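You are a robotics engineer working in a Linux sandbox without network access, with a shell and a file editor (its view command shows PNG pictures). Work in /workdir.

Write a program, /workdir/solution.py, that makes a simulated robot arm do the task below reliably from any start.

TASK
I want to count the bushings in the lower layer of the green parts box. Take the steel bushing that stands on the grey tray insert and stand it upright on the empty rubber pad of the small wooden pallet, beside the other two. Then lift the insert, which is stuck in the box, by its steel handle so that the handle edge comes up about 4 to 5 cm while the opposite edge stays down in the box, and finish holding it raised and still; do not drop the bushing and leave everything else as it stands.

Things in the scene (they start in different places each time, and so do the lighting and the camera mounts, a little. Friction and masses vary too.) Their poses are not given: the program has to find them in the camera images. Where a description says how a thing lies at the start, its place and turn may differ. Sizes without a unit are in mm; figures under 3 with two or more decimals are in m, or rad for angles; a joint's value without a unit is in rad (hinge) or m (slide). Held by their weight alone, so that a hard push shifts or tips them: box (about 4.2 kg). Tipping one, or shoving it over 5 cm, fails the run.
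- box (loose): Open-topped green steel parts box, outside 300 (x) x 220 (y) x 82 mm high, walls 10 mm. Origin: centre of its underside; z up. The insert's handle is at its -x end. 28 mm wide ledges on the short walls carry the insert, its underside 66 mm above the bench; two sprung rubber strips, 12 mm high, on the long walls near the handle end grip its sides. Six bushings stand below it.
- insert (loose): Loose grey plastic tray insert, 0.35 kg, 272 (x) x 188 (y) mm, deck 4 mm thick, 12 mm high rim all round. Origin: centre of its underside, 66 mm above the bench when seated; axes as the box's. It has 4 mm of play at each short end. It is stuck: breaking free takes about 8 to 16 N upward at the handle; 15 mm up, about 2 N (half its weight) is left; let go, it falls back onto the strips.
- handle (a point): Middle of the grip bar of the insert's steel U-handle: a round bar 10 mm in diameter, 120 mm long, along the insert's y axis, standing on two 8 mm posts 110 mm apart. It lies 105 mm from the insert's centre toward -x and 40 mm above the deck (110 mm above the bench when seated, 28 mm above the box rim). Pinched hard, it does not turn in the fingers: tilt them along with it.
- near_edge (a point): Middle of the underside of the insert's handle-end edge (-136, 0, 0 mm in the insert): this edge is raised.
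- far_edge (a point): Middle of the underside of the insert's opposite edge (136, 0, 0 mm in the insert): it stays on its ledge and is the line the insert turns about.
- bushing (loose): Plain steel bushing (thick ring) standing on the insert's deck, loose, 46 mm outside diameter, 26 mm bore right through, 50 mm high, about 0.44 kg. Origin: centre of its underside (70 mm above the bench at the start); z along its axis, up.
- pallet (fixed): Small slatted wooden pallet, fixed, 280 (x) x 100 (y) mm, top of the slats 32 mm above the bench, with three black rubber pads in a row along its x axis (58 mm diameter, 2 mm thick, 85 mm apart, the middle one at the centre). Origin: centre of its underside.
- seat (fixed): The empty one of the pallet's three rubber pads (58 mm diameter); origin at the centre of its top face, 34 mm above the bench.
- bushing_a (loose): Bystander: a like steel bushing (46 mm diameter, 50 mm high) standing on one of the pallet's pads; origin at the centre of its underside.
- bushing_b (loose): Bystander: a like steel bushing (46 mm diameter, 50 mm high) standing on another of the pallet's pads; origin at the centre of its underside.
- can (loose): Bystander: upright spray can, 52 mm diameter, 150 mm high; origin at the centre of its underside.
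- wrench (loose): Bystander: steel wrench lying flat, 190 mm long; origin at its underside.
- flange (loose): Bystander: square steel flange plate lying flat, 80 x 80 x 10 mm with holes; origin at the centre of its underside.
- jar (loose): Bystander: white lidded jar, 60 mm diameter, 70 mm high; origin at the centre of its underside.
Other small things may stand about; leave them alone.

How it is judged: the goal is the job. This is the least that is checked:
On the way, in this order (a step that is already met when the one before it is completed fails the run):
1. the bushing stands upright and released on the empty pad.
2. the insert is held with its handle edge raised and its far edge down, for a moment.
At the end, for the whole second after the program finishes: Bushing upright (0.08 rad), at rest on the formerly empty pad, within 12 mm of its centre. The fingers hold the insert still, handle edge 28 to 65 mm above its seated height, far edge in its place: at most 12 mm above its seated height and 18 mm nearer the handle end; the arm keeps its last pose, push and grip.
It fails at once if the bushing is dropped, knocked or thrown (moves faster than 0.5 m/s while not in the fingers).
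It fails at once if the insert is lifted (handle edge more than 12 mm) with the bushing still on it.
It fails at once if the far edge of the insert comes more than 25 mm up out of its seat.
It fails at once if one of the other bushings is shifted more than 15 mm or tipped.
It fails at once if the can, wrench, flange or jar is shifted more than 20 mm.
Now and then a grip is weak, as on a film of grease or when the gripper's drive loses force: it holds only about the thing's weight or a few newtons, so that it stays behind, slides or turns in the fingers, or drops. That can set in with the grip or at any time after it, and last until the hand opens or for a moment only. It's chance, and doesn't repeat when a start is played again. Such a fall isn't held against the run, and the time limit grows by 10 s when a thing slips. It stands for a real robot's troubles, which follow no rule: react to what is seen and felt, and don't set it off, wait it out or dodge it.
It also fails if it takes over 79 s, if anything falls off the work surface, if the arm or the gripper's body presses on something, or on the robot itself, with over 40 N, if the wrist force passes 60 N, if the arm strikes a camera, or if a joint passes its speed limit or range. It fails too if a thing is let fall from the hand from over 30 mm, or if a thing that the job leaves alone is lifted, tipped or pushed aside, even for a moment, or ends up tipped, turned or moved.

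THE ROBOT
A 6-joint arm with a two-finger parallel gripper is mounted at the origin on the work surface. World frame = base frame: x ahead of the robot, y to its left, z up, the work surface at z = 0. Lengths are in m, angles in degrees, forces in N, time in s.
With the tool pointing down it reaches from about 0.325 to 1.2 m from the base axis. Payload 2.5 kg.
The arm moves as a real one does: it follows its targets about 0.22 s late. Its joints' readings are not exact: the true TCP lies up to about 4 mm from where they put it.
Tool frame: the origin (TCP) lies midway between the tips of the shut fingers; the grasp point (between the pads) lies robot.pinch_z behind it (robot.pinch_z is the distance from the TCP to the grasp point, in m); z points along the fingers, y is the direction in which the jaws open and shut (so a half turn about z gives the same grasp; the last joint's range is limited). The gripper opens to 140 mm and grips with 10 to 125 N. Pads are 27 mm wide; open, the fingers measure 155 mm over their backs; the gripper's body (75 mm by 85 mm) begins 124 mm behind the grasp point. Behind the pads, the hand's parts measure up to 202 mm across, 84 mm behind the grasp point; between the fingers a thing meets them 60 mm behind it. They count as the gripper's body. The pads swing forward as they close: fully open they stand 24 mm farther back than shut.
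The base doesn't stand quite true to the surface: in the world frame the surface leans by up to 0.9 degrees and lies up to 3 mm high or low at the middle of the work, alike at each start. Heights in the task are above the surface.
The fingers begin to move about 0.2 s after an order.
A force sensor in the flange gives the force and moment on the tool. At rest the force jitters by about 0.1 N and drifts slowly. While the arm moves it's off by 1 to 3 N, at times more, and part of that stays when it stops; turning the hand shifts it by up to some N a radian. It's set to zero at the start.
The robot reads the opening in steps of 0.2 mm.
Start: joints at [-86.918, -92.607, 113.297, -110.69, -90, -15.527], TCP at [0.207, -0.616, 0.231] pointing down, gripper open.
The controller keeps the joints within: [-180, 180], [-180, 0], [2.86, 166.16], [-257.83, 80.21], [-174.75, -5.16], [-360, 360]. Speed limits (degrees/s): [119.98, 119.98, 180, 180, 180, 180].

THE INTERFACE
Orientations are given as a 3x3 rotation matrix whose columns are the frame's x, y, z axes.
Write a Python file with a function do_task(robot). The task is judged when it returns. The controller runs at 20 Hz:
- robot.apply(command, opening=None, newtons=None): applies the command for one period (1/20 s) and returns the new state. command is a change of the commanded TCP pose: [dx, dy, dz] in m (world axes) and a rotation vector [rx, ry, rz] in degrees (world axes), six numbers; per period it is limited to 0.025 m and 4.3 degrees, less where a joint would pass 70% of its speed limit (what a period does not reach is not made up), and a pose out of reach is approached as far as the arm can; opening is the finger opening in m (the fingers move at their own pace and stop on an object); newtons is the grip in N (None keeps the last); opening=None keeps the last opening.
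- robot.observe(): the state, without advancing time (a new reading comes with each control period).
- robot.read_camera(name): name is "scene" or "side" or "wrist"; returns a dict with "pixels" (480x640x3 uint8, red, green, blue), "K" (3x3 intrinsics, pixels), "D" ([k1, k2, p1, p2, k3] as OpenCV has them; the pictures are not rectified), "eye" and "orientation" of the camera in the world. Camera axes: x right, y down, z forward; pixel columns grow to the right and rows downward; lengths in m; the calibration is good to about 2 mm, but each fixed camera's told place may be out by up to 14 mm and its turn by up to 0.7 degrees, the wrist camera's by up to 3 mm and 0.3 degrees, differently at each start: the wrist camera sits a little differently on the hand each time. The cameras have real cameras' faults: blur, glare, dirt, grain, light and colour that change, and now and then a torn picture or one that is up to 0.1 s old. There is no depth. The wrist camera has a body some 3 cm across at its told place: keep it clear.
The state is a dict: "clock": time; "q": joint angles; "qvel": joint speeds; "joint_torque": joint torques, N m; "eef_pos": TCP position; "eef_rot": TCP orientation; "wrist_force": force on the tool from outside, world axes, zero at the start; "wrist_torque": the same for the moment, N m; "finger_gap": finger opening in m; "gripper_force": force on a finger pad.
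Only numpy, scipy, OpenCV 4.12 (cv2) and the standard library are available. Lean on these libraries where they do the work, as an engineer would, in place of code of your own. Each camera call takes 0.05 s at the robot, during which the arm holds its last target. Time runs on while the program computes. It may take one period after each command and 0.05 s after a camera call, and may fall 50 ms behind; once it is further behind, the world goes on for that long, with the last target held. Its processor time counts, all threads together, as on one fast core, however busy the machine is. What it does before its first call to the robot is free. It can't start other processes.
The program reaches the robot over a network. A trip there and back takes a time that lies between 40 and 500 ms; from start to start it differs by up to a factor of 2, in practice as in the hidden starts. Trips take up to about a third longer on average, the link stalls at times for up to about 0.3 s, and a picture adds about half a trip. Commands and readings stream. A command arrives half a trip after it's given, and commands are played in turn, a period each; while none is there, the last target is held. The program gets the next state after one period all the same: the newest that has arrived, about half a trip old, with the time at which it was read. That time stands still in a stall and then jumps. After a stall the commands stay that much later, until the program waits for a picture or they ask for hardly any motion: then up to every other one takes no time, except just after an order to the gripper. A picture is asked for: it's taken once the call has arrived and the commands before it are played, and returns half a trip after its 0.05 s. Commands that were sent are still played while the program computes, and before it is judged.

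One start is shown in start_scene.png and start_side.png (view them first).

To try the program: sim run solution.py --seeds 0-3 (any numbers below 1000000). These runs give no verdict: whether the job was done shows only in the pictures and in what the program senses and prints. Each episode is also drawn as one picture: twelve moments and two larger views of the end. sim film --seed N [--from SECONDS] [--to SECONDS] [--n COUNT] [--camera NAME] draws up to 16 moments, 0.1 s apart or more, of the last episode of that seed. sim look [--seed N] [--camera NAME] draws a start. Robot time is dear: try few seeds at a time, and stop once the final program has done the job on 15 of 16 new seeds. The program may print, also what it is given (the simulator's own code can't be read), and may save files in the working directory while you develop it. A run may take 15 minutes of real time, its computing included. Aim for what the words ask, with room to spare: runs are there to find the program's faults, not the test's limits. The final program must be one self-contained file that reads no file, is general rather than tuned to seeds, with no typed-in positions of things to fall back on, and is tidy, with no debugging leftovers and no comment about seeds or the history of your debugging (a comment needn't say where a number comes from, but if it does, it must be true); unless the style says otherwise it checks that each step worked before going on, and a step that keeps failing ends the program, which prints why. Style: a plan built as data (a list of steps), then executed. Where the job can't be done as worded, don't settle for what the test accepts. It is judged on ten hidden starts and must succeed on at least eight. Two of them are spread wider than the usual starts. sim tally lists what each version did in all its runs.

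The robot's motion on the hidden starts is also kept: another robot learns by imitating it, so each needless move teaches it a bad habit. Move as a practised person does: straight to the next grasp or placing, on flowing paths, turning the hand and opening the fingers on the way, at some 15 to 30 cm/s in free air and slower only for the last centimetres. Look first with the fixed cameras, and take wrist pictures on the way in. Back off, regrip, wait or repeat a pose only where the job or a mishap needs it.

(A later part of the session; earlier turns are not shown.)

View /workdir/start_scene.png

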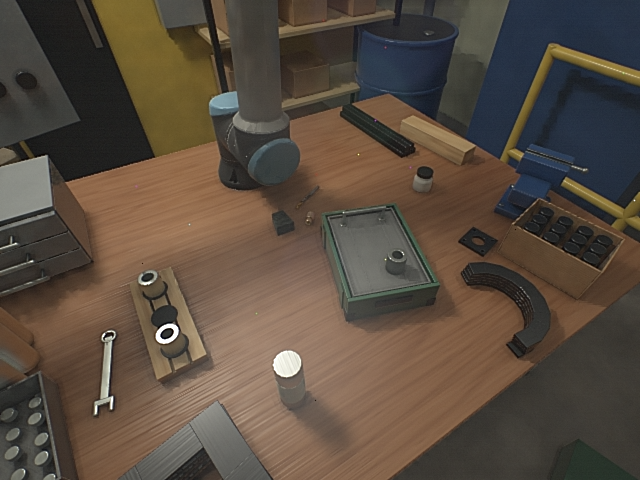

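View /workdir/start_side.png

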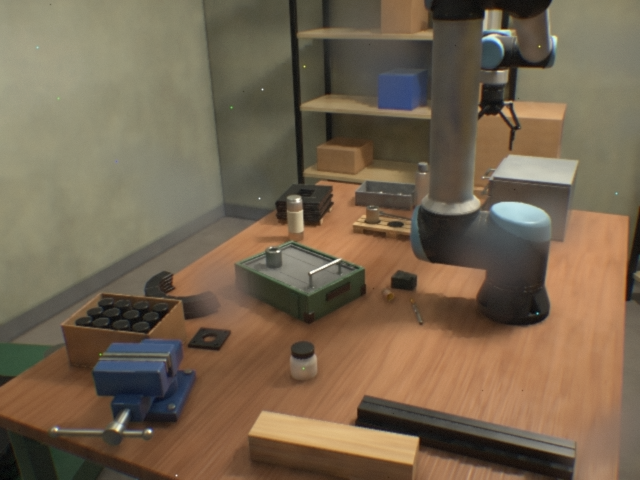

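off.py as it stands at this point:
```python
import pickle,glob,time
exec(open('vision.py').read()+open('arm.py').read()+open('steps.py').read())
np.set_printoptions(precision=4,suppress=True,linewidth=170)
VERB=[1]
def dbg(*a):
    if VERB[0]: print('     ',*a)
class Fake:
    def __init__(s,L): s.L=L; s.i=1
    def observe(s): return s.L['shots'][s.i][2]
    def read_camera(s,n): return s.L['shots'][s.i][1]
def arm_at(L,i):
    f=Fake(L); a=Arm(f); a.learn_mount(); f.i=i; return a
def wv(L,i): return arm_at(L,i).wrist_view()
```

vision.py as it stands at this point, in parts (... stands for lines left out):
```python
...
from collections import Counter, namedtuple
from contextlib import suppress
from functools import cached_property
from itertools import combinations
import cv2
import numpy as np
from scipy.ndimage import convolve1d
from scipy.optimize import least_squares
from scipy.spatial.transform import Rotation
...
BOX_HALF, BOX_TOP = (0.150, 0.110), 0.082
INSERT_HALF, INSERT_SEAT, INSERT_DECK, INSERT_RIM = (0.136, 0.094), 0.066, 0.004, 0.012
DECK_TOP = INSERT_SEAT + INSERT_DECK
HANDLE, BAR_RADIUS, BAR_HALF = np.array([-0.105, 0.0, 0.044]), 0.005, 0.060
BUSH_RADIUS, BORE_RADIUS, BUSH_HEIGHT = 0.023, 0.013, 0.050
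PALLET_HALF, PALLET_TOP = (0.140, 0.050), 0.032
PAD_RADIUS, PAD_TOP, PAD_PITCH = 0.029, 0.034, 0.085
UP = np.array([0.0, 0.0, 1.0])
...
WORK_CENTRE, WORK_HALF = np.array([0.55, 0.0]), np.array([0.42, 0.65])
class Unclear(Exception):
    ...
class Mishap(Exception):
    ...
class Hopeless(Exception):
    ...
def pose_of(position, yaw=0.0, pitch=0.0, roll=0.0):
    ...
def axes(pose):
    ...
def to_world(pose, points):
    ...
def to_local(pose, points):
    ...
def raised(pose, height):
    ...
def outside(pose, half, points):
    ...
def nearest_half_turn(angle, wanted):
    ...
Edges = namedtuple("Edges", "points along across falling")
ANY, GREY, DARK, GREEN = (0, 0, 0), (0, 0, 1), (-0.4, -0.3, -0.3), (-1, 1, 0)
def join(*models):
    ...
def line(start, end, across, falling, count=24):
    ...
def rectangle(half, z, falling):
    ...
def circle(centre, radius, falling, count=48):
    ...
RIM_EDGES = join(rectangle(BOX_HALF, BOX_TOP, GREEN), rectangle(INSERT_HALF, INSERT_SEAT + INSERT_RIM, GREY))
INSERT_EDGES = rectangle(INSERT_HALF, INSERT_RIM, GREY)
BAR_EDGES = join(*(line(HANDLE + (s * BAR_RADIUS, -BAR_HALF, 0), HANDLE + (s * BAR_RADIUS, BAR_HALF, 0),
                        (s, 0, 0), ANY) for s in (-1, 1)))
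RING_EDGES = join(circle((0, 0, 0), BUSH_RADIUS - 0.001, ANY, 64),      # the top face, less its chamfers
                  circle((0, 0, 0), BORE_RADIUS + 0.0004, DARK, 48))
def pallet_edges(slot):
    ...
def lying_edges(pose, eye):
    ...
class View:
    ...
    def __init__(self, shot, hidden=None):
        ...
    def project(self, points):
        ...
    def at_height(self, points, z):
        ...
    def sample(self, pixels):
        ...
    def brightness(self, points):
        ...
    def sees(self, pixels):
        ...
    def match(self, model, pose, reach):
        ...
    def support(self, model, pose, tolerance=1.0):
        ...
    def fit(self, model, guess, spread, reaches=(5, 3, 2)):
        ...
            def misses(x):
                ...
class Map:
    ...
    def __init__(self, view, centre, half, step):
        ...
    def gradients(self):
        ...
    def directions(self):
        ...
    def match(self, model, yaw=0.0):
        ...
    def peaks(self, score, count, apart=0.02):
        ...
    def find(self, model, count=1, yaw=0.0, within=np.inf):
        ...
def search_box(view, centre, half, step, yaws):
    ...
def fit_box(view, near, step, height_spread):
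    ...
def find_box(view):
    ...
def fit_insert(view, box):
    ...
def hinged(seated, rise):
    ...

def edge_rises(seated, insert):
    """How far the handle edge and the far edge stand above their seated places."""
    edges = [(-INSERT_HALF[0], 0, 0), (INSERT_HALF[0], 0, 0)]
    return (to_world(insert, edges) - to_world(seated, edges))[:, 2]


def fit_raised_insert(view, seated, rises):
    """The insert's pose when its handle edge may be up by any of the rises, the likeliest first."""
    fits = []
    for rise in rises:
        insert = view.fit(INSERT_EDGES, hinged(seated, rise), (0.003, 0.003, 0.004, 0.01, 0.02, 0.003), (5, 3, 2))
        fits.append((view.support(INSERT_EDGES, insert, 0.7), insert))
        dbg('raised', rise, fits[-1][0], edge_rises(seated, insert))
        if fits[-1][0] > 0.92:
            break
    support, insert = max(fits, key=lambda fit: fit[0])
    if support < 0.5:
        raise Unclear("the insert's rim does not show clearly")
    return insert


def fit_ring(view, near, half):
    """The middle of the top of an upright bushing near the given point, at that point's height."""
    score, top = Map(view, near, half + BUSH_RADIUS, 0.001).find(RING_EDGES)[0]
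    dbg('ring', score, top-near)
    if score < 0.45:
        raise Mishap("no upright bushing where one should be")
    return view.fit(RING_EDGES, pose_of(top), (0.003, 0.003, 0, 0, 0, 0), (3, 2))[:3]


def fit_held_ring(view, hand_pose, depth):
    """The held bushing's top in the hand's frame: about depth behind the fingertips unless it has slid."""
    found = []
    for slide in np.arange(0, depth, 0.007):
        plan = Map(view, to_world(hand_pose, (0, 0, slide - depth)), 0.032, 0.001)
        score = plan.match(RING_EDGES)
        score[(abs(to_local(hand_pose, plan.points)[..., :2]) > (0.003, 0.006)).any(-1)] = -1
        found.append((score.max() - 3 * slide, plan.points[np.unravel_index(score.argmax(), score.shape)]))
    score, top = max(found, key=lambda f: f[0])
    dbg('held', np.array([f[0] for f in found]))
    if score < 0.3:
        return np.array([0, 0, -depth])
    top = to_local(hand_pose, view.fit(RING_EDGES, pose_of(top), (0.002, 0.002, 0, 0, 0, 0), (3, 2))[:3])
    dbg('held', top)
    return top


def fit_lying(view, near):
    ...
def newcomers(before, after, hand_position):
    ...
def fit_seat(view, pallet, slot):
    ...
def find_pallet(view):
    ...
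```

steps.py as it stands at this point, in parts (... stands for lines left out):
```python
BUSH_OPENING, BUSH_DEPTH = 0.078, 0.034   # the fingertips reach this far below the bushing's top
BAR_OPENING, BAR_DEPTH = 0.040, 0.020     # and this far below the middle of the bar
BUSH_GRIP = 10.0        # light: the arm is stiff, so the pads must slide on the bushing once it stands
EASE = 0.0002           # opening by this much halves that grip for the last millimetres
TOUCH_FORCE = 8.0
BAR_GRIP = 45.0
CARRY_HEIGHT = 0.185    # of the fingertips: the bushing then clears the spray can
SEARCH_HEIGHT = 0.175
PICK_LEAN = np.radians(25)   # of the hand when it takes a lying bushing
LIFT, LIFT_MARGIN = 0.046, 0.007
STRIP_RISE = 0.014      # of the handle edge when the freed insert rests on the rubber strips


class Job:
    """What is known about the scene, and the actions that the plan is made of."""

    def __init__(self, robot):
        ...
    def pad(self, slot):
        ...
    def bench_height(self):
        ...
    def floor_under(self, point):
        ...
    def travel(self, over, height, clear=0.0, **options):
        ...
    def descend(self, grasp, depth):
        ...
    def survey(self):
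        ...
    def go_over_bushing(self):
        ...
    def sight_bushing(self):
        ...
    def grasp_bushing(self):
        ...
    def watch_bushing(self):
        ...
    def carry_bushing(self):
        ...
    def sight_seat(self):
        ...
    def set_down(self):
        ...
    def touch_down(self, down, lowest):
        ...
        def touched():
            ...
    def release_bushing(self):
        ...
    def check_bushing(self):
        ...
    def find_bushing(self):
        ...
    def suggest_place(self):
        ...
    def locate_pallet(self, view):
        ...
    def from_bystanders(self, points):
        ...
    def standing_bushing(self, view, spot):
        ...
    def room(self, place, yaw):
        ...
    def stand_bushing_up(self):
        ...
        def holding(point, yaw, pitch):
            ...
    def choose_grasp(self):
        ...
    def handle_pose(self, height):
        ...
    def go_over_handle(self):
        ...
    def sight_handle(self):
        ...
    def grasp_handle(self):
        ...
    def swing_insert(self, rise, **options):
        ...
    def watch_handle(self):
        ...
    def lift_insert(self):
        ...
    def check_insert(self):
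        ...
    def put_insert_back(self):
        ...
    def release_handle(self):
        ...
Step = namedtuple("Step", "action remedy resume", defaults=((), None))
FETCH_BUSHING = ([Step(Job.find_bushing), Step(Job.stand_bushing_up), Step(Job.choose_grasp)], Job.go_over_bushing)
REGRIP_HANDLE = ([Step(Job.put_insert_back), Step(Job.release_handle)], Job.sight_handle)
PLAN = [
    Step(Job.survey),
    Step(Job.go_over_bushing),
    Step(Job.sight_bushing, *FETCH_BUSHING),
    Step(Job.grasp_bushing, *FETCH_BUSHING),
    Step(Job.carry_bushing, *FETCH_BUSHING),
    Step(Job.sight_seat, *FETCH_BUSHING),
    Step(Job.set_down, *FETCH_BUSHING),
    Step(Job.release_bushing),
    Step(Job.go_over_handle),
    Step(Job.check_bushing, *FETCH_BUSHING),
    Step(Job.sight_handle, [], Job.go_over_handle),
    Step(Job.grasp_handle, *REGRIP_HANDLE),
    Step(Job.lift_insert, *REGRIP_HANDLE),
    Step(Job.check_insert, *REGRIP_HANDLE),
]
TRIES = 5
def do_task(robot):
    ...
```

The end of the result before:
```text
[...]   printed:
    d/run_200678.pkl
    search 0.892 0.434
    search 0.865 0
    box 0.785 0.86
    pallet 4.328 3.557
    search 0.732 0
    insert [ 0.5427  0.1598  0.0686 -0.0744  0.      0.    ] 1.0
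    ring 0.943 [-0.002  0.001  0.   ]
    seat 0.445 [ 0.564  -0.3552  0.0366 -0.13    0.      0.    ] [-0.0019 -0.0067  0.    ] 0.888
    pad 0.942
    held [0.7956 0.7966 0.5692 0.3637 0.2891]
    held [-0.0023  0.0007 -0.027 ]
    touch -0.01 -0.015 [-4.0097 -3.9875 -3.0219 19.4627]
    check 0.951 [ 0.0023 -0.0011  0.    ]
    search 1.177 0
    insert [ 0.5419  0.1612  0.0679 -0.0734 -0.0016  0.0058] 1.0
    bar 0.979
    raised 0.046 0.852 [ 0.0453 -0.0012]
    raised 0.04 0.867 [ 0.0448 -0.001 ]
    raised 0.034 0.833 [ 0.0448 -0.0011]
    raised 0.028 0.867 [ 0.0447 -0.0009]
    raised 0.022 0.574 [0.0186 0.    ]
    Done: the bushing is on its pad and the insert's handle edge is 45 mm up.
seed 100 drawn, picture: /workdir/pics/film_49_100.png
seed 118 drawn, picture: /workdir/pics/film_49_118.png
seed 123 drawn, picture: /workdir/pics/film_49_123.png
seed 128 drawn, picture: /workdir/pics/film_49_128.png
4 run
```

```bash
cd /workdir; cat > t8.py <<'E'
from off import *
VERB[0]=0; ims=[]
for f in ('d/run_200682.pkl','d/run_177485.pkl'):
    L=pickle.load(open(f,'rb')); W=[i for i,s in enumerate(L['shots']) if s[0]=='wrist']
    box,_=find_box(View(L['shots'][0][1])); s=fit_insert(wv(L,W[3]),box); v=wv(L,W[-1]); r=hinged(s,.045)
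    im=cv2.resize(L['shots'][W[-1]][1]['pixels'],None,fx=2.2,fy=2.2,interpolation=cv2.INTER_CUBIC)
    P,fo,n,t=v.match(INSERT_EDGES,r,3)
    for q,g,w in zip(v.project(to_world(r,P)),fo,t):
        cv2.circle(im,tuple(((q+.5)*2.2).astype(int)),2,(0,255,0) if w>.5 and np.linalg.norm(q-g)<1.5 else (255,0,0),-1)
    ims.append(im[150:1000,420:])
cv2.imwrite('o.png',np.hstack(ims)[...,::-1])
E
python3 t8.py
```

View /workdir/o.png

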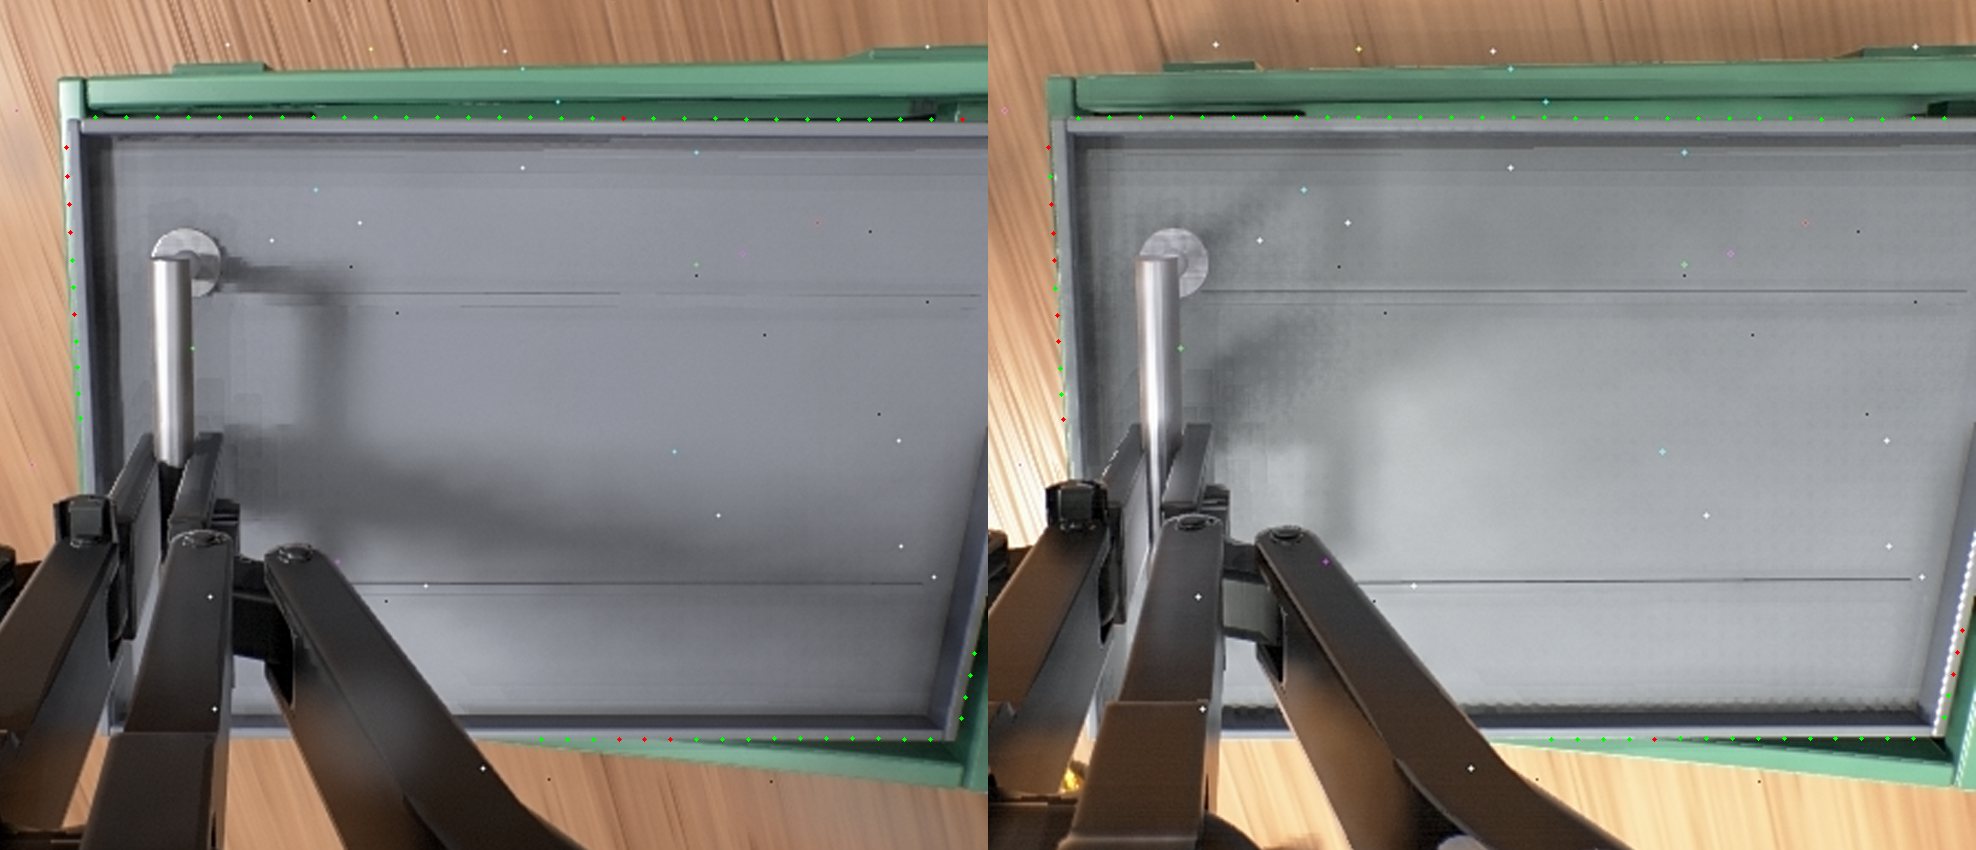

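```bash
cd /workdir; cat > t9.py <<'E'
import off
from off import *
VERB[0]=0; D=[]
for f in sorted(glob.glob('d/run*')):
    L=pickle.load(open(f,'rb'))
    if not any(m.startswith('> check insert') for _,m in L['msg']): continue
    W=[i for i,s in enumerate(L['shots']) if s[0]=='wrist']
    box,_=find_box(View(L['shots'][0][1])); D.append((fit_insert(wv(L,W[-2]),box),wv(L,W[-1])))
R=rectangle
for name,m in dict(any=R(INSERT_HALF,.012,ANY),a4=join(R(INSERT_HALF,.012,ANY),R((.132,.09),.004,GREY)),a3=join(R(INSERT_HALF,.012,ANY),R((.133,.091),.004,GREY)),a5=join(R(INSERT_HALF,.012,ANY),R((.131,.089),.004,GREY)),g4=join(R(INSERT_HALF,.012,(-.3,-.7,1.6)),R((.132,.09),.004,GREY))).items():
    out=[]
    for s,v in D:
        F=[]
        for rise in (.046,.04,.034,.028,.022,.016):
            r=v.fit(m,hinged(s,rise),(0.003, 0.003, 0.004, 0.01, 0.02, 0.003),(5,3,2)); F.append((v.support(m,r,1),edge_rises(s,r)[0]))
        g=max([x for x in F if x[1]>.038],default=(0,0)); b=max([x for x in F if x[1]<=.038],default=(0,0))
        out.append('%.2f/%.2f:%.0f'%(g[0],b[0],g[1]*1e3))
    print(name,*out)
E
python3 t9.py
```

```text
any 1.00/0.89:43 0.88/0.87:44 0.93/0.87:44 0.97/0.92:43 0.88/0.84:45 1.00/0.89:45 1.00/0.90:44 0.97/0.90:45 1.00/0.87:45 0.96/0.88:46 0.92/0.87:45 0.92/0.84:45 0.92/0.88:45 1.00/0.92:45 0.93/0.87:46 1.00/0.85:44 0.85/0.88:51
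a4 0.63/0.58:43 0.00/0.78:0 0.64/0.78:44 0.69/0.70:38 0.65/0.60:44 0.57/0.67:44 0.56/0.57:39 0.64/0.63:45 0.63/0.66:45 0.65/0.61:44 0.63/0.76:45 0.64/0.62:44 0.86/0.63:38 0.67/0.59:44 0.70/0.70:38 0.70/0.59:43 0.71/0.74:43
a3 0.48/0.59:42 0.45/0.58:48 0.59/0.64:44 0.45/0.60:43 0.49/0.50:45 0.55/0.64:43 0.55/0.69:44 0.56/0.51:45 0.60/0.62:43 0.54/0.53:43 0.56/0.55:45 0.55/0.47:44 0.57/0.52:45 0.57/0.52:46 0.46/0.62:45 0.60/0.54:41 0.52/0.50:42
a5 0.60/0.52:41 0.00/0.63:0 0.67/0.55:48 0.56/0.56:39 0.55/0.57:44 0.64/0.64:40 0.57/0.59:40 0.64/0.57:45 0.65/0.63:39 0.53/0.71:46 0.69/0.57:48 0.54/0.64:45 0.52/0.56:44 0.57/0.63:45 0.51/0.55:39 0.64/0.56:45 0.64/0.64:46
g4 0.64/0.61:43 0.48/0.52:44 0.67/0.48:44 0.53/0.47:43 0.60/0.49:45 0.55/0.52:44 0.53/0.53:44 0.65/0.45:44 0.64/0.50:44 0.63/0.49:44 0.69/0.42:44 0.66/0.43:45 0.62/0.45:45 0.67/0.50:45 0.51/0.48:44 0.70/0.51:42 0.69/0.58:44
```

```bash
cd /workdir; python3 - <<'E'
s=open('vision.py').read()
a=s.index('def fit_raised_insert'); b=s.index('def fit_ring')
s=s[:a]+'''def greyness_step(view, insert):
    """From 0 to 1: how much of the insert's outline has the deck's grey inside it and colour outside it."""
    def tints(points):
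        colours = np.log(view.sample(view.project(to_world(insert, points))[None])[0] + view.floor)
        return colours - colours.mean(1, keepdims=True)

    seen = view.sees(view.project(to_world(insert, INSERT_EDGES.points)))
    points, across = INSERT_EDGES.points[seen], INSERT_EDGES.across[seen]
    deck = np.median(tints(0.7 * points), 0)
    inner, outer = (np.linalg.norm(tints(points + d * across) - deck, axis=1) for d in (-0.003, 0.003))
    return float(np.clip((outer - 1.3 * inner) / 0.05, 0, 1).mean())


def fit_raised_insert(view, seated, rises):
    """The insert's pose when its handle edge may be up by any of the rises."""
    fits = []
    for rise in rises:
        insert = view.fit(INSERT_EDGES, hinged(seated, rise), (0.003, 0.003, 0.004, 0.01, 0.02, 0.003), (5, 3, 2))
        fits.append((view.support(INSERT_EDGES, insert) + 2 * greyness_step(view, insert), insert))
        dbg('raised', rise, fits[-1][0], edge_rises(seated, insert))
    insert = max(fits, key=lambda fit: fit[0])[1]
    if view.support(INSERT_EDGES, insert) < 0.45:
        raise Unclear("the insert's rim does not show clearly")
    return insert


'''+s[b:]
s=s.replace("score.max() - 3 * slide","score.max() - 8 * slide").replace('''    if score < 0.3:
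        return np.array''','''    if score < 0.22:
        return np.array''')
open('vision.py','w').write(s)
s=open('t9.py').read()
a=s.index("for name,m in"); b=s.index("    out=[]")
s=s[:a]+"for name,m in dict(grey=INSERT_EDGES,mix=R(INSERT_HALF,.012,(-.3,-.7,1.6)),any=R(INSERT_HALF,.012,ANY)).items():\n"+s[b:].replace("v.support(m,r,1)","v.support(m,r,1)+2*greyness_step(v,r)")
open('t9.py','w').write(s)
E
python3 t9.py
```

```text
grey 3.00/2.08:43 2.81/2.10:44 2.77/1.94:43 2.98/2.80:44 2.95/2.04:44 3.00/2.16:44 3.00/2.22:45 2.95/2.15:45 3.00/2.16:44 2.93/2.06:44 2.75/2.09:44 2.95/2.08:44 2.94/2.06:45 2.99/2.06:44 2.89/2.01:45 3.00/2.17:41 2.85/2.12:46
mix 3.00/2.03:43 2.88/2.07:43 2.81/1.86:44 2.97/2.81:44 2.85/2.00:44 3.00/2.03:43 3.00/2.19:44 2.97/2.12:43 3.00/2.08:44 2.92/2.01:44 2.81/2.00:45 2.93/2.11:45 2.84/2.05:45 2.98/2.00:44 2.90/2.14:44 3.00/2.12:41 2.88/2.12:42
any 3.00/2.47:43 2.77/2.34:44 2.74/2.48:44 2.97/2.55:43 2.88/2.29:45 3.00/2.50:45 3.00/2.51:44 2.97/2.60:45 3.00/2.45:45 2.96/2.29:46 2.69/2.16:45 2.92/2.35:45 2.92/2.26:45 2.99/2.62:45 2.86/2.37:46 3.00/2.40:44 2.85/2.64:51
```

```bash
cd /workdir; python3 - <<'E'
s=open('vision.py').read()
s=s.replace('''edge_rises(seated, insert))
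    insert = max''','''edge_rises(seated, insert))
        if fits[-1][0] > 2.75:
            break
    insert = max''').replace("may be up by any of the rises.","may be up by any of the rises, the likeliest first.")
open('vision.py','w').write(s)
s=open('steps.py').read()
s=s.replace("0.046, 0.007","0.046, 0.008")
open('steps.py','w').write(s)
E
inj(){ (cat vision.py arm.py steps.py harness.py inject.py; echo "WHEN,AT,DUR,WIDE,SHUT=$2") > dev.py; sim run dev.py --seeds $1 | cut -c1-150 | grep -v -e search -e held -e 'box '; }
inj 11 "'lift',20,2,0.0102,0.0"; inj 12 "'set down',3,3,0.05,0.034";  cat vision.py arm.py steps.py | grep -v '^ *dbg(' > solution.py; cat solution.py
```

```text
seed 11: ran (25.73 s, 0.57 s of it while the program computed)
  peaks (forces smoothed over 0.04 s; joint_speed as a share of its limit): {'wrist_N': 20.64, 'joint_speed': 0.31}
  printed:
    d/run_203188.pkl
    > survey 0.0
    pallet 4.481 1.724
    > go over bushing 0.0
    > sight bushing 4.225
    insert [ 0.5446  0.0701  0.0662 -0.3319 -0.0004  0.0001] 1.0
    ring 0.952 [-0.002  0.     0.   ]
    > grasp bushing 4.575
    > carry bushing 6.342
    > sight seat 9.15
    seat 0.494 [ 0.406  -0.3885  0.0342  0.1418  0.      0.    ] [-0.0045 -0.0047  0.    ] 0.764
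    pad 0.818
    > set down 9.492
    touch -0.003 -0.009 [-3.0075 -3.5896 -3.9649 10.5793]
    > release bushing 11.175
    > go over handle 11.642
    > check bushing 14.642
    check 0.92 [-0.0002 -0.0002  0.    ]
    > sight handle 14.642
    insert [ 0.548   0.0665  0.067  -0.3322 -0.0011  0.0032] 1.0
    bar 0.75
    > grasp handle 15.317
    > lift insert 16.925
    'lift insert' failed: the grip on the handle has gone weak.
    > put insert back 18.325
    raised 0.046 2.251 [ 0.0458 -0.0015]
    raised 0.039 2.204 [ 0.0409 -0.0001]
    raised 0.032 2.683 [ 0.0144 -0.0009]
    raised 0.025 2.93 [ 0.0138 -0.0011]
    > release handle 18.825
    > sight handle 19.992
    raised 0.0 2.293 [0.0008 0.0027]
    raised 0.014 2.311 [ 0.0138 -0.0005]
    raised 0.007 2.255 [0.0079 0.0009]
    raised 0.02 2.203 [0.0142 0.0053]
    > grasp handle 20.333
    > lift insert 21.9
    > check insert 23.2
    raised 0.046 2.881 [ 0.0446 -0.0004]
    Done: the bushing is on its pad and the insert's handle edge is 45 mm up.
seed 11 drawn, picture: /workdir/pics/film_50_11.png
1 run
seed 12: ran (45.76 s, 0.81 s of it while the program computed)
  peaks (forces smoothed over 0.04 s; joint_speed as a share of its limit): {'wrist_N': 21.83, 'joint_speed': 0.49}
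  printed:
    d/run_204381.pkl
    > survey 0.0
    pallet 4.371 3.534
    > go over bushing 0.0
    > sight bushing 4.842
    insert [ 0.5028  0.2732  0.0714 -0.2248  0.0003  0.0001] 1.0
    ring 0.941 [0.    0.001 0.   ]
    > grasp bushing 5.292
    > carry bushing 7.067
    > sight seat 10.425
    seat 0.432 [ 0.4944 -0.386   0.0394 -0.0266  0.      0.    ] [ 0.0002 -0.0159  0.    ] 0.852
    pad 0.883
    > set down 10.742
    'set down' failed: the bushing slipped out of the fingers.
    > find bushing 11.533
    seat 0.596 [ 0.4947 -0.3858  0.0394 -0.0269  0.      0.    ] [ 0.0005 -0.0156  0.    ] 0.851
    pad 0.875
    standing [(0.37, array([ 0.5056, -0.3886,  0.0894])), (0.34, array([ 0.5404, -0.3586,  0.0894]))]
    new [(0.463, array([ 0.448, -0.231,  0.023])), (0.224, array([ 0.463, -0.648,  0.023])), (0.207, array([ 0.208, -0.636,  0.023])), (0.134, array([
    'find bushing' failed: the bushing is not under the hand.
    > find bushing 12.875
    seat 0.676 [ 0.4934 -0.3837  0.0394 -0.026   0.      0.    ] [-0.0013  0.0021  0.    ] 0.826
    pad 0.891
    standing [(0.35, array([ 0.4345, -0.2049,  0.0554])), (0.27, array([ 0.4405, -0.2277,  0.0554]))]
    lying [ 0.4345 -0.2169  1.9049] 0.863 0.26 0.046
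    lying [ 0.4422 -0.2143  1.8508] 0.608 0.368 0.045
    lying [ 0.4403 -0.2167  1.609 ] 0.6 0.313 0.127
    lying [ 0.4346 -0.2167  1.8988] 0.855 0.262 0.042
    > stand bushing up 15.475
    touch -0.005 -0.009 [-3.7553 -3.6496 -3.5058  4.2722]
    > choose grasp 25.567
    > go over bushing 25.567
    > sight bushing 27.908
    ring 0.937 [0.001 0.007 0.   ]
    > grasp bushing 28.233
    > carry bushing 29.917
    > sight seat 33.325
    seat 0.454 [ 0.4946 -0.3862  0.0394 -0.0272  0.      0.    ] [ 0.0012 -0.0025  0.    ] 0.861
    pad 0.887
    > set down 33.708
    touch -0.004 -0.009 [-4.1329 -4.2161 -4.3235  8.339 ]
    > release bushing 35.408
    > go over handle 35.858
    > check bushing 39.558
    check 0.805 [0.001  0.0006 0.    ]
    > sight handle 39.558
    insert [ 0.5016  0.2721  0.0701 -0.2286 -0.0002  0.0046] 1.0
    bar 0.375
    > grasp handle 40.167
    > lift insert 41.8
    > check insert 43.358
    raised 0.046 2.792 [ 0.0452 -0.0005]
    Done: the bushing is on its pad and the insert's handle edge is 45 mm up.
seed 12 drawn, picture: /workdir/pics/film_51_12.png
1 run
"""Move the bushing from the tray insert to the pallet's empty pad, then lift the insert by its handle.

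The scene camera gives rough poses; one wrist picture on each way in makes them exact.
The job is the list PLAN at the end of the file, run by do_task.
"""
from collections import Counter, namedtuple
from contextlib import suppress
from functools import cached_property
from itertools import combinations

import cv2
import numpy as np
from scipy.ndimage import convolve1d
from scipy.optimize import least_squares
from scipy.spatial.transform import Rotation

cv2.setNumThreads(1)

# The things, in m. A pose is [x, y, z, yaw, pitch, roll] in m and rad.
BOX_HALF, BOX_TOP = (0.150, 0.110), 0.082
INSERT_HALF, INSERT_SEAT, INSERT_DECK, INSERT_RIM = (0.136, 0.094), 0.066, 0.004, 0.012
DECK_TOP = INSERT_SEAT + INSERT_DECK
HANDLE, BAR_RADIUS, BAR_HALF = np.array([-0.105, 0.0, 0.044]), 0.005, 0.060
BUSH_RADIUS, BORE_RADIUS, BUSH_HEIGHT = 0.023, 0.013, 0.050
PALLET_HALF, PALLET_TOP = (0.140, 0.050), 0.032
PAD_RADIUS, PAD_TOP, PAD_PITCH = 0.029, 0.034, 0.085
UP = np.array([0.0, 0.0, 1.0])

# The part of the bench in front of the arm that is searched.
WORK_CENTRE, WORK_HALF = np.array([0.55, 0.0]), np.array([0.42, 0.65])


class Unclear(Exception):
    """A picture did not show what it should: the step is worth repeating."""


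class Mishap(Exception):
    """A thing is not where the step should have left it: the step's remedy applies."""


class Hopeless(Exception):
    """The job cannot safely be gone on with."""


def pose_of(position, yaw=0.0, pitch=0.0, roll=0.0):
    return np.array([*position, yaw, pitch, roll], float)


def axes(pose):
    yaw, pitch, roll = (cv2.Rodrigues(turn)[0] for turn in np.diag(pose[:2:-1])[::-1])
    return yaw @ pitch @ roll


def to_world(pose, points):
    return pose[:3] + np.asarray(points, float) @ axes(pose).T


def to_local(pose, points):
    return (np.asarray(points, float) - pose[:3]) @ axes(pose)


def raised(pose, height):
    return pose + (0, 0, height, 0, 0, 0)


def outside(pose, half, points):
    """How far points are outside a level rectangle; negative inside it."""
    return (abs(to_local(pose, points)[..., :2]) - half).max(-1)


def nearest_half_turn(angle, wanted):
    """The angle, give or take half turns, that lies nearest to the wanted one."""
    return angle + np.pi * np.round((wanted - angle) / np.pi)


# ---------------------------------------------------------------- edge models

# Points on a thing's edges, the edges' directions, the directions across them, and for each point
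# the mix of red, green and blue that falls across the edge (all zero: any change counts).
Edges = namedtuple("Edges", "points along across falling")
ANY, GREY, DARK, GREEN = (0, 0, 0), (0, 0, 1), (-0.4, -0.3, -0.3), (-1, 1, 0)


def join(*models):
    return Edges(*(np.vstack(part) for part in zip(*models)))


def line(start, end, across, falling, count=24):
    along = np.subtract(end, start) / np.linalg.norm(np.subtract(end, start))
    points = np.linspace(start, end, count + 2)[1:-1]
    return Edges(points, *(np.tile(v, (count, 1)) for v in (along, across, falling)))


def rectangle(half, z, falling):
    x, y = half
    return join(*(line((s * x, -y, z), (s * x, y, z), (s, 0, 0), falling) for s in (-1, 1)),
                *(line((-x, s * y, z), (x, s * y, z), (0, s, 0), falling, 32) for s in (-1, 1)))


def circle(centre, radius, falling, count=48):
    angle = np.linspace(0, 2 * np.pi, count, endpoint=False)
    out = np.column_stack([np.cos(angle), np.sin(angle), 0 * angle])
    return Edges(np.add(centre, radius * out), np.cross(UP, out), out, np.tile(falling, (count, 1)))


RIM_EDGES = join(rectangle(BOX_HALF, BOX_TOP, GREEN), rectangle(INSERT_HALF, INSERT_SEAT + INSERT_RIM, GREY))
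INSERT_EDGES = rectangle(INSERT_HALF, INSERT_RIM, GREY)
BAR_EDGES = join(*(line(HANDLE + (s * BAR_RADIUS, -BAR_HALF, 0), HANDLE + (s * BAR_RADIUS, BAR_HALF, 0),
                        (s, 0, 0), ANY) for s in (-1, 1)))
RING_EDGES = join(circle((0, 0, 0), BUSH_RADIUS - 0.001, ANY, 64),      # the top face, less its chamfers
                  circle((0, 0, 0), BORE_RADIUS + 0.0004, DARK, 48))


def pallet_edges(slot):
    """The pallet's outline and its empty pad; slot is -1, 0 or 1 along the row."""
    return join(rectangle(PALLET_HALF, PALLET_TOP, ANY),
                circle((slot * PAD_PITCH, 0, PAD_TOP), PAD_RADIUS, DARK, 96))


def lying_edges(pose, eye):
    """The outline, seen from the eye, of a bushing that lies along the pose's x axis."""
    facing = np.arctan2(*to_local(pose, eye)[1:])
    angle = facing + np.radians(np.linspace(-86, 86, 24))
    out = np.column_stack([0 * angle, np.sin(angle), np.cos(angle)])
    end = np.array([BUSH_HEIGHT / 2 - 0.0005, 0, 0])
    sides = [line(BUSH_RADIUS * o - end, BUSH_RADIUS * o + end, o, ANY) for o in out[[0, -1]]]
    rims = [Edges(s * end + BUSH_RADIUS * out, np.cross(out, (1, 0, 0)), np.tile((s, 0, 0), (len(out), 1)), 0 * out)
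            for s in (-1, 1)]
    return join(*sides, *rims)


# ---------------------------------------------------------------- pictures

class View:
    """One calibrated picture. hidden marks the pixels that the hand covers."""

    def __init__(self, shot, hidden=None):
        self.K, self.D = np.asarray(shot["K"]), np.ravel(shot["D"])
        self.eye, self.axes = np.asarray(shot["eye"]), np.asarray(shot["orientation"])
        self.open = np.zeros(shot["pixels"].shape[:2], np.uint8)
        self.open[5:-5, 5:-5] = 1 if hidden is None else hidden[5:-5, 5:-5] == 0
        self.image = cv2.GaussianBlur(shot["pixels"].astype(np.float32), (0, 0), 0.7)
        self.floor = np.float32(0.15 * self.image.mean() + 2)

    def project(self, points):
        """Pixels of world points; written out because cv2.projectPoints is too slow for whole maps."""
        q = (points - self.eye) @ self.axes
        depth = np.maximum(q[..., 2], 1e-3)
        x, y = q[..., 0] / depth, q[..., 1] / depth
        k1, k2, p1, p2, k3 = self.D
        r2 = np.minimum(x * x + y * y, 1.5)
        gain = 1 + r2 * (k1 + r2 * (k2 + r2 * k3))
        u = x * gain + 2 * p1 * x * y + p2 * (r2 + 2 * x * x)
        v = y * gain + 2 * p2 * x * y + p1 * (r2 + 2 * y * y)
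        return np.stack([self.K[0, 0] * u + self.K[0, 2], self.K[1, 1] * v + self.K[1, 2]], -1)

    def at_height(self, points, z):
        """The points at height z that cover the given ones in the picture."""
        rays = points - self.eye
        return self.eye + rays * (z - self.eye[2]) / rays[..., 2:]

    def sample(self, pixels):
        return cv2.remap(self.image, pixels.astype(np.float32), None, cv2.INTER_LINEAR,
                         borderMode=cv2.BORDER_REPLICATE)

    def brightness(self, points):
        """The median log brightness of the picture at these world points."""
        return np.log(np.median(self.sample(self.project(points)[None])) + self.floor)

    def sees(self, pixels):
        grid = pixels.reshape(len(pixels), -1, 2).astype(np.float32)
        return cv2.remap(self.open, grid, None, cv2.INTER_NEAREST).reshape(pixels.shape[:-1]) > 0

    def match(self, model, pose, reach):
        """Search across each visible edge point, reach pixels either way, for the picture's edge.

        Returns the model's visible points, the pixels found, their normals and a trust from 0 to 1.
        """
        turn, points = axes(pose), to_world(pose, model.points)
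        pixels = self.project(points)
        along = self.project(points + 1e-3 * model.along @ turn.T) - pixels
        across = self.project(points + 1e-3 * model.across @ turn.T) - pixels
        normal = along[:, ::-1] * (1, -1) / np.linalg.norm(along, axis=1, keepdims=True)
        normal *= np.sign((normal * across).sum(1, keepdims=True))
        seen = self.sees(pixels)
        if seen.sum() < 12:
            raise Unclear("the thing is out of the camera's sight")
        pixels, normal, falling = pixels[seen], normal[seen], model.falling[seen]
        steps = np.arange(-reach - 1, reach + 1.01, 0.25)
        profile = self.sample(pixels[:, None] + steps[:, None] * normal[:, None])
        fall, steps = profile[:, :-8] - profile[:, 8:], steps[4:-4]
        strength = np.where(falling.any(1)[:, None], np.einsum("nsc,nc->ns", fall, falling), abs(fall).mean(2))
        best = (strength * np.exp(-0.5 * (steps / reach) ** 2)).argmax(1)
        near = abs(steps - steps[best, None]) <= 0.75
        best = np.where(near, strength, -np.inf).argmax(1)
        rows = np.arange(len(best))
        contrast = np.maximum(strength[rows, best], 0) / (profile[rows, best + 4].mean(1) + self.floor)
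        trust = np.minimum(contrast / 0.08, 1) * (best > 0) * (best < len(steps) - 1)
        return model.points[seen], pixels + steps[best, None] * normal, normal, trust

    def support(self, model, pose, tolerance=1.0):
        """The share of the visible edge points that have an edge of the picture under them."""
        points, found, normal, trust = self.match(model, pose, 2 + tolerance)
        miss = ((self.project(to_world(pose, points)) - found) * normal).sum(1)
        return float(np.mean(trust * (abs(miss) <= tolerance)))

    def fit(self, model, guess, spread, reaches=(5, 3, 2)):
        """Refine a pose on the picture's edges; spread is how far each of its numbers may be out."""
        spread = np.asarray(spread, float)
        free = np.diag(spread)[spread > 0]
        change = np.zeros(len(free))
        for reach in reaches:
            points, found, normal, trust = self.match(model, guess + change @ free, reach)

            def misses(x):
                miss = ((self.project(to_world(guess + x @ free, points)) - found) * normal).sum(1)
                return np.r_[trust * np.arcsinh(miss * 5 / reach) * reach / 5, x]

            change = least_squares(misses, change, loss="soft_l1", f_scale=0.5, max_nfev=12).x
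        return guess + change @ free


class Map:
    """A picture laid out on a level plane, as if seen from straight above, in log colours."""

    def __init__(self, view, centre, half, step):
        n = np.ceil(np.broadcast_to(half, 2) / step).astype(int)
        i, j = np.mgrid[-n[0]:n[0] + 1, -n[1]:n[1] + 1]
        self.points, self.step = np.asarray(centre) + step * np.dstack([i, j, 0 * i]), step
        pixels = view.project(self.points)
        self.image = np.log(view.sample(pixels) + view.floor)
        self.seen = view.sees(pixels)

    @cached_property
    def gradients(self):
        """The products xx, yy and xy of the map's gradients, summed over the colours."""
        image = cv2.GaussianBlur(self.image, (0, 0), 0.8)
        gx, gy = cv2.Sobel(image, -1, 0, 1), cv2.Sobel(image, -1, 1, 0)
        return [np.einsum("ijc,ijc->ij", a, b) for a, b in ((gx, gx), (gy, gy), (gx, gy))]
< truncated lines 343-782 >
...nder(self.top) + BUSH_HEIGHT
        self.lost_at = self.top
        self.top = self.lost_at = fit_ring(view, self.top, 0.03)

    def grasp_bushing(self):
        self.descend(hand(self.top - BUSH_DEPTH * UP, self.grasp_yaw), BUSH_DEPTH)
        if not self.arm.grip(2 * BUSH_RADIUS, BUSH_GRIP):
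            self.arm.open(BUSH_OPENING, 2 * BUSH_RADIUS + 0.004)
            raise Mishap("the fingers did not close on the bushing")

    def watch_bushing(self):
        """Raises a Mishap, with the fingers told to open, as soon as the bushing has left them."""
        if not self.arm.holds(2 * BUSH_RADIUS):
            place = self.arm.measured()[:3]
            if np.linalg.norm((place - self.lost_at)[:2]) > 0.03:
                self.lost_at = place
            for _ in range(2):   # do not come down on it
                self.arm.send(raised(self.arm.pose, np.clip(place[2] - self.arm.pose[2], 0, 0.018)), BUSH_OPENING)
            raise Mishap("the bushing slipped out of the fingers")

    def carry_bushing(self):
        over = hand(self.pad(self.slot) + 0.085 * UP, self.pallet[3])
        over[:3] = to_world(over, (-0.012, 0, 0))
        self.travel(over, CARRY_HEIGHT, clear=0.015, until=self.watch_bushing)

    def sight_seat(self):
        shot, pose = self.arm.wrist_shot()
        self.watch_bushing()
        self.seat = fit_seat(View(shot, self.arm.outline(holding=True)),
                             raised(self.pallet, self.bench_height()), self.slot)
        self.in_hand = fit_held_ring(View(shot), pose, BUSH_DEPTH)
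        self.sideways = self.in_hand[1]

    def set_down(self):
        down = hand((0, 0, 0), self.seat[3])
        down[:3] = self.seat[:3] + BUSH_HEIGHT * UP - to_world(down, self.in_hand)
        self.touch_down(down, lowest=self.seat[2] + BUSH_HEIGHT - BUSH_DEPTH - 0.010)
        self.lost_at = self.seat[:3]

    def touch_down(self, down, lowest):
        """Lower the bushing toward a pose, and slowly on past it, until the wrist feels it stand."""
        arm, readings = self.arm, {}

        def touched():
            self.watch_bushing()
            readings[arm.state["clock"]] = arm.state["wrist_force"][2]
            forces = list(readings.values())
            return len(forces) > 6 and forces[-1] > np.median(forces) + TOUCH_FORCE

        if not arm.move((raised(down, 0.045), 0.1), (raised(down, 0.015), 0.1), (raised(down, 0.003), SLOW),
                        (raised(down, lowest - down[2]), TOUCH), until=touched,
                        opening=arm.gap + EASE, once=lambda pose: pose[2] < down[2] + 0.003):
            arm.hold(0.4, touched)

    def release_bushing(self):
        if not self.arm.open(BUSH_OPENING, 2 * BUSH_RADIUS + 0.004):
            raise Unclear("the fingers did not open")

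    def check_bushing(self):
        """By the scene camera; if that leaves a doubt, by going back for a close look."""
        wanted = self.seat_in_scene + BUSH_HEIGHT * UP
        view = View(self.robot.read_camera("scene"))
        score, top = Map(view, wanted, 0.05, 0.002).find(RING_EDGES)[0]
        top = view.fit(RING_EDGES, pose_of(top), (0.002, 0.002, 0, 0, 0, 0), (2, 1.5))[:3]
        if score > 0.45 and np.linalg.norm(top - wanted) < 0.008:
            return
        self.travel(hand([*self.seat[:2], SEARCH_HEIGHT], self.seat[3]), CARRY_HEIGHT, opening=BUSH_OPENING)
        top = self.standing_bushing(self.arm.wrist_view(), self.seat)
        if top is None or np.linalg.norm((top - self.seat[:3])[:2]) > 0.007:
            raise Mishap("the bushing does not stand in the middle of the pad")
        self.go_over_handle()

    # Getting the bushing back after a mishap

    def find_bushing(self):
        """Look down at the likeliest place; if it is not there, let the scene camera suggest the next."""
        spot, self.lying = self.lost_at, None
        over = hand([*spot[:2], SEARCH_HEIGHT], self.arm.pose[3])
        self.arm.move((arc(self.arm.pose, over, SEARCH_HEIGHT, 0.04), NEAR), opening=BUSH_OPENING, ease=9)
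        self.arm.hold(0.1)
        view = self.arm.wrist_view()
        self.locate_pallet(view)
        self.top = self.standing_bushing(view, spot)
        if self.top is None and self.suggested:
            self.lying = fit_lying(view, np.r_[spot[:2], self.floor_under(spot) + BUSH_RADIUS])
        if self.top is None and self.lying is None:
            self.suggest_place()
            raise Unclear("the bushing is not under the hand")
        self.suggested = []

    def suggest_place(self):
        scene = View(self.robot.read_camera("scene"))
        for place in newcomers(self.first_view, scene, self.arm.pose[:3]):
            on_deck = scene.at_height(place, DECK_TOP + BUSH_RADIUS)
            place = self.scene_error + (on_deck if outside(self.box, INSERT_HALF, on_deck) < 0 else place)
            fresh = all(np.linalg.norm(place - tried) > 0.03 for tried in self.suggested)
            if fresh and np.linalg.norm(place[:2]) > INNER_REACH - 0.03:
                self.lost_at = place
                self.suggested.append(place)
                return

    def locate_pallet(self, view):
        """Put the pallet where a wrist picture shows it, if it does, so that clearances to it are right."""
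        with suppress(Unclear):
            seat = fit_seat(view, raised(self.pallet, self.bench_height()), self.slot)
            self.pallet = pose_of([*to_world(seat, (-self.slot * PAD_PITCH, 0, 0))[:2], 0.0], seat[3])

    def from_bystanders(self, points):
        """How far points are from the axis of the nearer of the two other bushings."""
        return np.min([np.linalg.norm((points - self.pad(slot))[..., :2], axis=-1)
                       for slot in (-1, 0, 1) if slot != self.slot], 0)

    def standing_bushing(self, view, spot):
        """The top of the lost bushing if it stands on the bench, the pallet or the insert, else None."""
        found = []
        for floor in (0.0, PAD_TOP, DECK_TOP):
            height = self.bench_height() + floor + BUSH_HEIGHT
            found += [(score, top) for score, top in Map(view, [*spot[:2], height], 0.15, 0.0012).find(RING_EDGES, 5)
                      if self.from_bystanders(top) > 0.035 and abs(self.floor_under(top) + BUSH_HEIGHT - height) < 0.001]
        score, top = max(found, key=lambda f: f[0], default=(0, None))
        return top if score > 0.52 else None

    def room(self, place, yaw):
        """How far the open fingers, put down around this place, stay from the things about them."""
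        fingers = to_world(pose_of(place, yaw), [(x, y, 0) for x in (-0.014, 0.014)
                                                 for y in np.outer((-1, 1), (0.03, 0.048)).ravel()])
        gaps = [self.from_bystanders(fingers) - BUSH_RADIUS,
                outside(pose_of(to_world(self.seated, HANDLE), self.seated[3]), (BAR_RADIUS, BAR_HALF), fingers)]
        if self.floor_under(place) < INSERT_SEAT:
            gaps.append(outside(self.seated, BOX_HALF, fingers))
        if self.floor_under(place) < PAD_TOP / 2:
            gaps.append(outside(self.pallet, PALLET_HALF, fingers))
        return np.min(gaps)

    def stand_bushing_up(self):
        """If it lies on its side: take it with the hand leaning, turn it a quarter and stand it on the insert."""
        if self.lying is None:
            return
        arm, centre = self.arm, self.lying[:3]
        self.lost_at = centre
        yaw = max(nearest_half_turn(self.lying[3], np.pi / 2) - np.array([0, np.pi]),
                  key=lambda y: min(self.room(to_world(pose_of(centre, y), (0.025, 0, 0)), y), 0.015) - 1e-4 * abs(y))
        on_deck = outside(self.seated, BOX_HALF, centre) < 0
        if self.room(centre, yaw) < 0.003 or on_deck and outside(self.seated, INSERT_HALF, centre) > -0.05:
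            raise Hopeless("the bushing lies too close to something for the fingers to get around it")

        def holding(point, yaw, pitch):
            return hand(to_world(hand(point, yaw, pitch), (0, 0, 0.01)), yaw, pitch)

        grasp = holding(centre, yaw, PICK_LEAN)
        arm.move((raised(grasp, max(SEARCH_HEIGHT - 0.04 - grasp[2], 0.06)), NEAR), (raised(grasp, 0.015), NEAR),
                 (grasp, SLOW))
        if not arm.grip(2 * BUSH_RADIUS, BUSH_GRIP):
            arm.open(BUSH_OPENING, 2 * BUSH_RADIUS + 0.004)
            raise Mishap("the fingers did not close on the lying bushing")
        self.top = to_world(self.seated, (0.03, 0, INSERT_DECK + BUSH_HEIGHT))
        down = holding(self.top - BUSH_HEIGHT / 2 * UP, np.pi / 2, PICK_LEAN - np.pi / 2)
        arm.move((arc(arm.pose, raised(down, 0.05), CARRY_HEIGHT), FAST), until=self.watch_bushing, ease=9)
        self.touch_down(raised(down, 0.003), down[2] - 0.006)
        self.release_bushing()
        arm.move((raised(arm.pose, 0.06), NEAR))

    def choose_grasp(self):
        now = np.clip(self.arm.pose[3], self.pallet[3] - 0.5, self.pallet[3] + 0.5)
        turns = now + np.radians(np.arange(-90, 91, 10))
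        self.grasp_yaw = max(turns, key=lambda y: min(self.room(self.top, y), 0.015) - 0.003 * abs(y - now))
        if self.room(self.top, self.grasp_yaw) < 0.002:
            raise Hopeless("the bushing stands too close to something for the fingers to get around it")

    # The insert

    def handle_pose(self, height):
        """The hand square to the insert, its fingertips this far above the middle of the bar."""
        return hand(to_world(self.insert, HANDLE + height * UP), self.insert[3] + np.pi / 2, roll=self.insert[4])

    def go_over_handle(self):
        clear = max(self.seat[2] + BUSH_HEIGHT + 0.01 - self.arm.pose[2], 0)
        free = self.arm.pose[2] + clear + 0.02
        self.travel(self.handle_pose(0.05), CARRY_HEIGHT, clear,
                    opening=BAR_OPENING, once=lambda pose: pose[2] > free)

    def sight_handle(self):
        view = self.arm.wrist_view()
        if self.pulled:
            self.insert = fit_raised_insert(view, self.seated, (0.0, STRIP_RISE, STRIP_RISE / 2, 0.02))
            return
        self.seated = self.insert = fit_insert(view, self.seated)
        if view.support(BAR_EDGES, self.insert, 3) < 0.15:
            yaw = self.seated[3] - np.copysign(np.pi, self.seated[3] + np.pi / 2)
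            self.seated = self.insert = pose_of(self.seated[:3], yaw)
            raise Mishap("the handle is not at this end of the insert")

    def grasp_handle(self):
        grasp = self.handle_pose(-BAR_DEPTH)
        grasp[:3] = to_world(grasp, (0, -self.sideways, 0))
        self.descend(grasp, BAR_DEPTH + BAR_RADIUS)
        self.pulled = True
        if not self.arm.grip(2 * BAR_RADIUS, BAR_GRIP):
            raise Mishap("the fingers did not close on the handle")

    def swing_insert(self, rise, **options):
        """Turn the held insert, and the hand with it, about the far edge."""
        start, grasp = edge_rises(self.seated, self.insert)[0], self.arm.pose
        first = hinged(self.seated, start)
        hold = to_local(first, grasp[:3])
        inserts = [hinged(self.seated, r) for r in np.linspace(start, rise, 10)]
        poses = [np.r_[to_world(insert, hold), grasp[3:5], grasp[5] + insert[4] - first[4]] for insert in inserts]
        self.arm.move((poses[:4], 0.035), (poses[4:], 0.05), **options)

    def watch_handle(self):
        if not self.arm.holds(2 * BAR_RADIUS):
            raise Mishap("the handle slipped out of the fingers")
        if self.arm.state["gripper_force"] < 0.75 * BAR_GRIP:
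            raise Mishap("the grip on the handle has gone weak")

    def lift_insert(self):
        self.swing_insert(LIFT, until=self.watch_handle)
        self.arm.hold(0.3, self.watch_handle)

    def check_insert(self):
        view = self.arm.wrist_view()
        self.watch_handle()
        self.insert = fit_raised_insert(view, self.seated, LIFT - np.arange(0, 0.03, 0.006))
        near, far = edge_rises(self.seated, self.insert)
        if near < LIFT - LIFT_MARGIN or far > 0.008:
            raise Mishap(f"the insert has slid in the fingers: edges {1000 * near:.0f} and {1000 * far:.0f} mm up")
        self.arm.hold(0.1, self.watch_handle)
        print(f"Done: the bushing is on its pad and the insert's handle edge is {1000 * near:.0f} mm up.")

    def put_insert_back(self):
        """Lower the insert onto the strips if the fingers still hold it above them."""
        highest = 2 * INSERT_HALF[0] * np.sin(self.arm.pose[5] - np.pi - self.seated[4])
        if self.arm.holds(2 * BAR_RADIUS) and highest > STRIP_RISE + 0.008:
            self.arm.hold(0.15)
            self.insert = fit_raised_insert(self.arm.wrist_view(), self.seated, np.arange(highest, -0.004, -0.007))
            if self.arm.holds(2 * BAR_RADIUS) and edge_rises(self.seated, self.insert)[0] > STRIP_RISE + 0.008:
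                self.swing_insert(STRIP_RISE + 0.003)

    def release_handle(self):
        if not self.arm.open(BAR_OPENING, 0.02):
            raise Unclear("the fingers did not open")
        self.insert = self.seated
        self.arm.move((self.handle_pose(0.04), 0.1))


# ---------------------------------------------------------------- the plan

# After a Mishap the step's remedy is carried out and the plan resumes at the step named there.
Step = namedtuple("Step", "action remedy resume", defaults=((), None))
FETCH_BUSHING = ([Step(Job.find_bushing), Step(Job.stand_bushing_up), Step(Job.choose_grasp)], Job.go_over_bushing)
REGRIP_HANDLE = ([Step(Job.put_insert_back), Step(Job.release_handle)], Job.sight_handle)
PLAN = [
    Step(Job.survey),
    Step(Job.go_over_bushing),
    Step(Job.sight_bushing, *FETCH_BUSHING),
    Step(Job.grasp_bushing, *FETCH_BUSHING),
    Step(Job.carry_bushing, *FETCH_BUSHING),
    Step(Job.sight_seat, *FETCH_BUSHING),
    Step(Job.set_down, *FETCH_BUSHING),
    Step(Job.release_bushing),
    Step(Job.go_over_handle),
    Step(Job.check_bushing, *FETCH_BUSHING),
    Step(Job.sight_handle, [], Job.go_over_handle),
    Step(Job.grasp_handle, *REGRIP_HANDLE),
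    Step(Job.lift_insert, *REGRIP_HANDLE),
    Step(Job.check_insert, *REGRIP_HANDLE),
]
TRIES = 5


def do_task(robot):
    job, pending, failures = Job(robot), list(PLAN), Counter()
    after_mishap = []
    while pending:
        step = pending.pop(0)
        name = step.action.__name__.replace("_", " ")
        try:
            step.action(job)
        except (Unclear, Mishap, Hopeless) as trouble:
            failures[name] += 1
            if isinstance(trouble, Hopeless) or failures[name] >= TRIES:
                print(f"Stopped at '{name}', try {failures[name]}: {trouble}.")
                return
            print(f"'{name}' failed: {trouble}.")
            if isinstance(trouble, Unclear):
                pending.insert(0, step)
                continue
            if step.resume:   # a mishap within a remedy starts that remedy again
                after_mishap = step.remedy + PLAN[[s.action for s in PLAN].index(step.resume):]
            pending = list(after_mishap)
```

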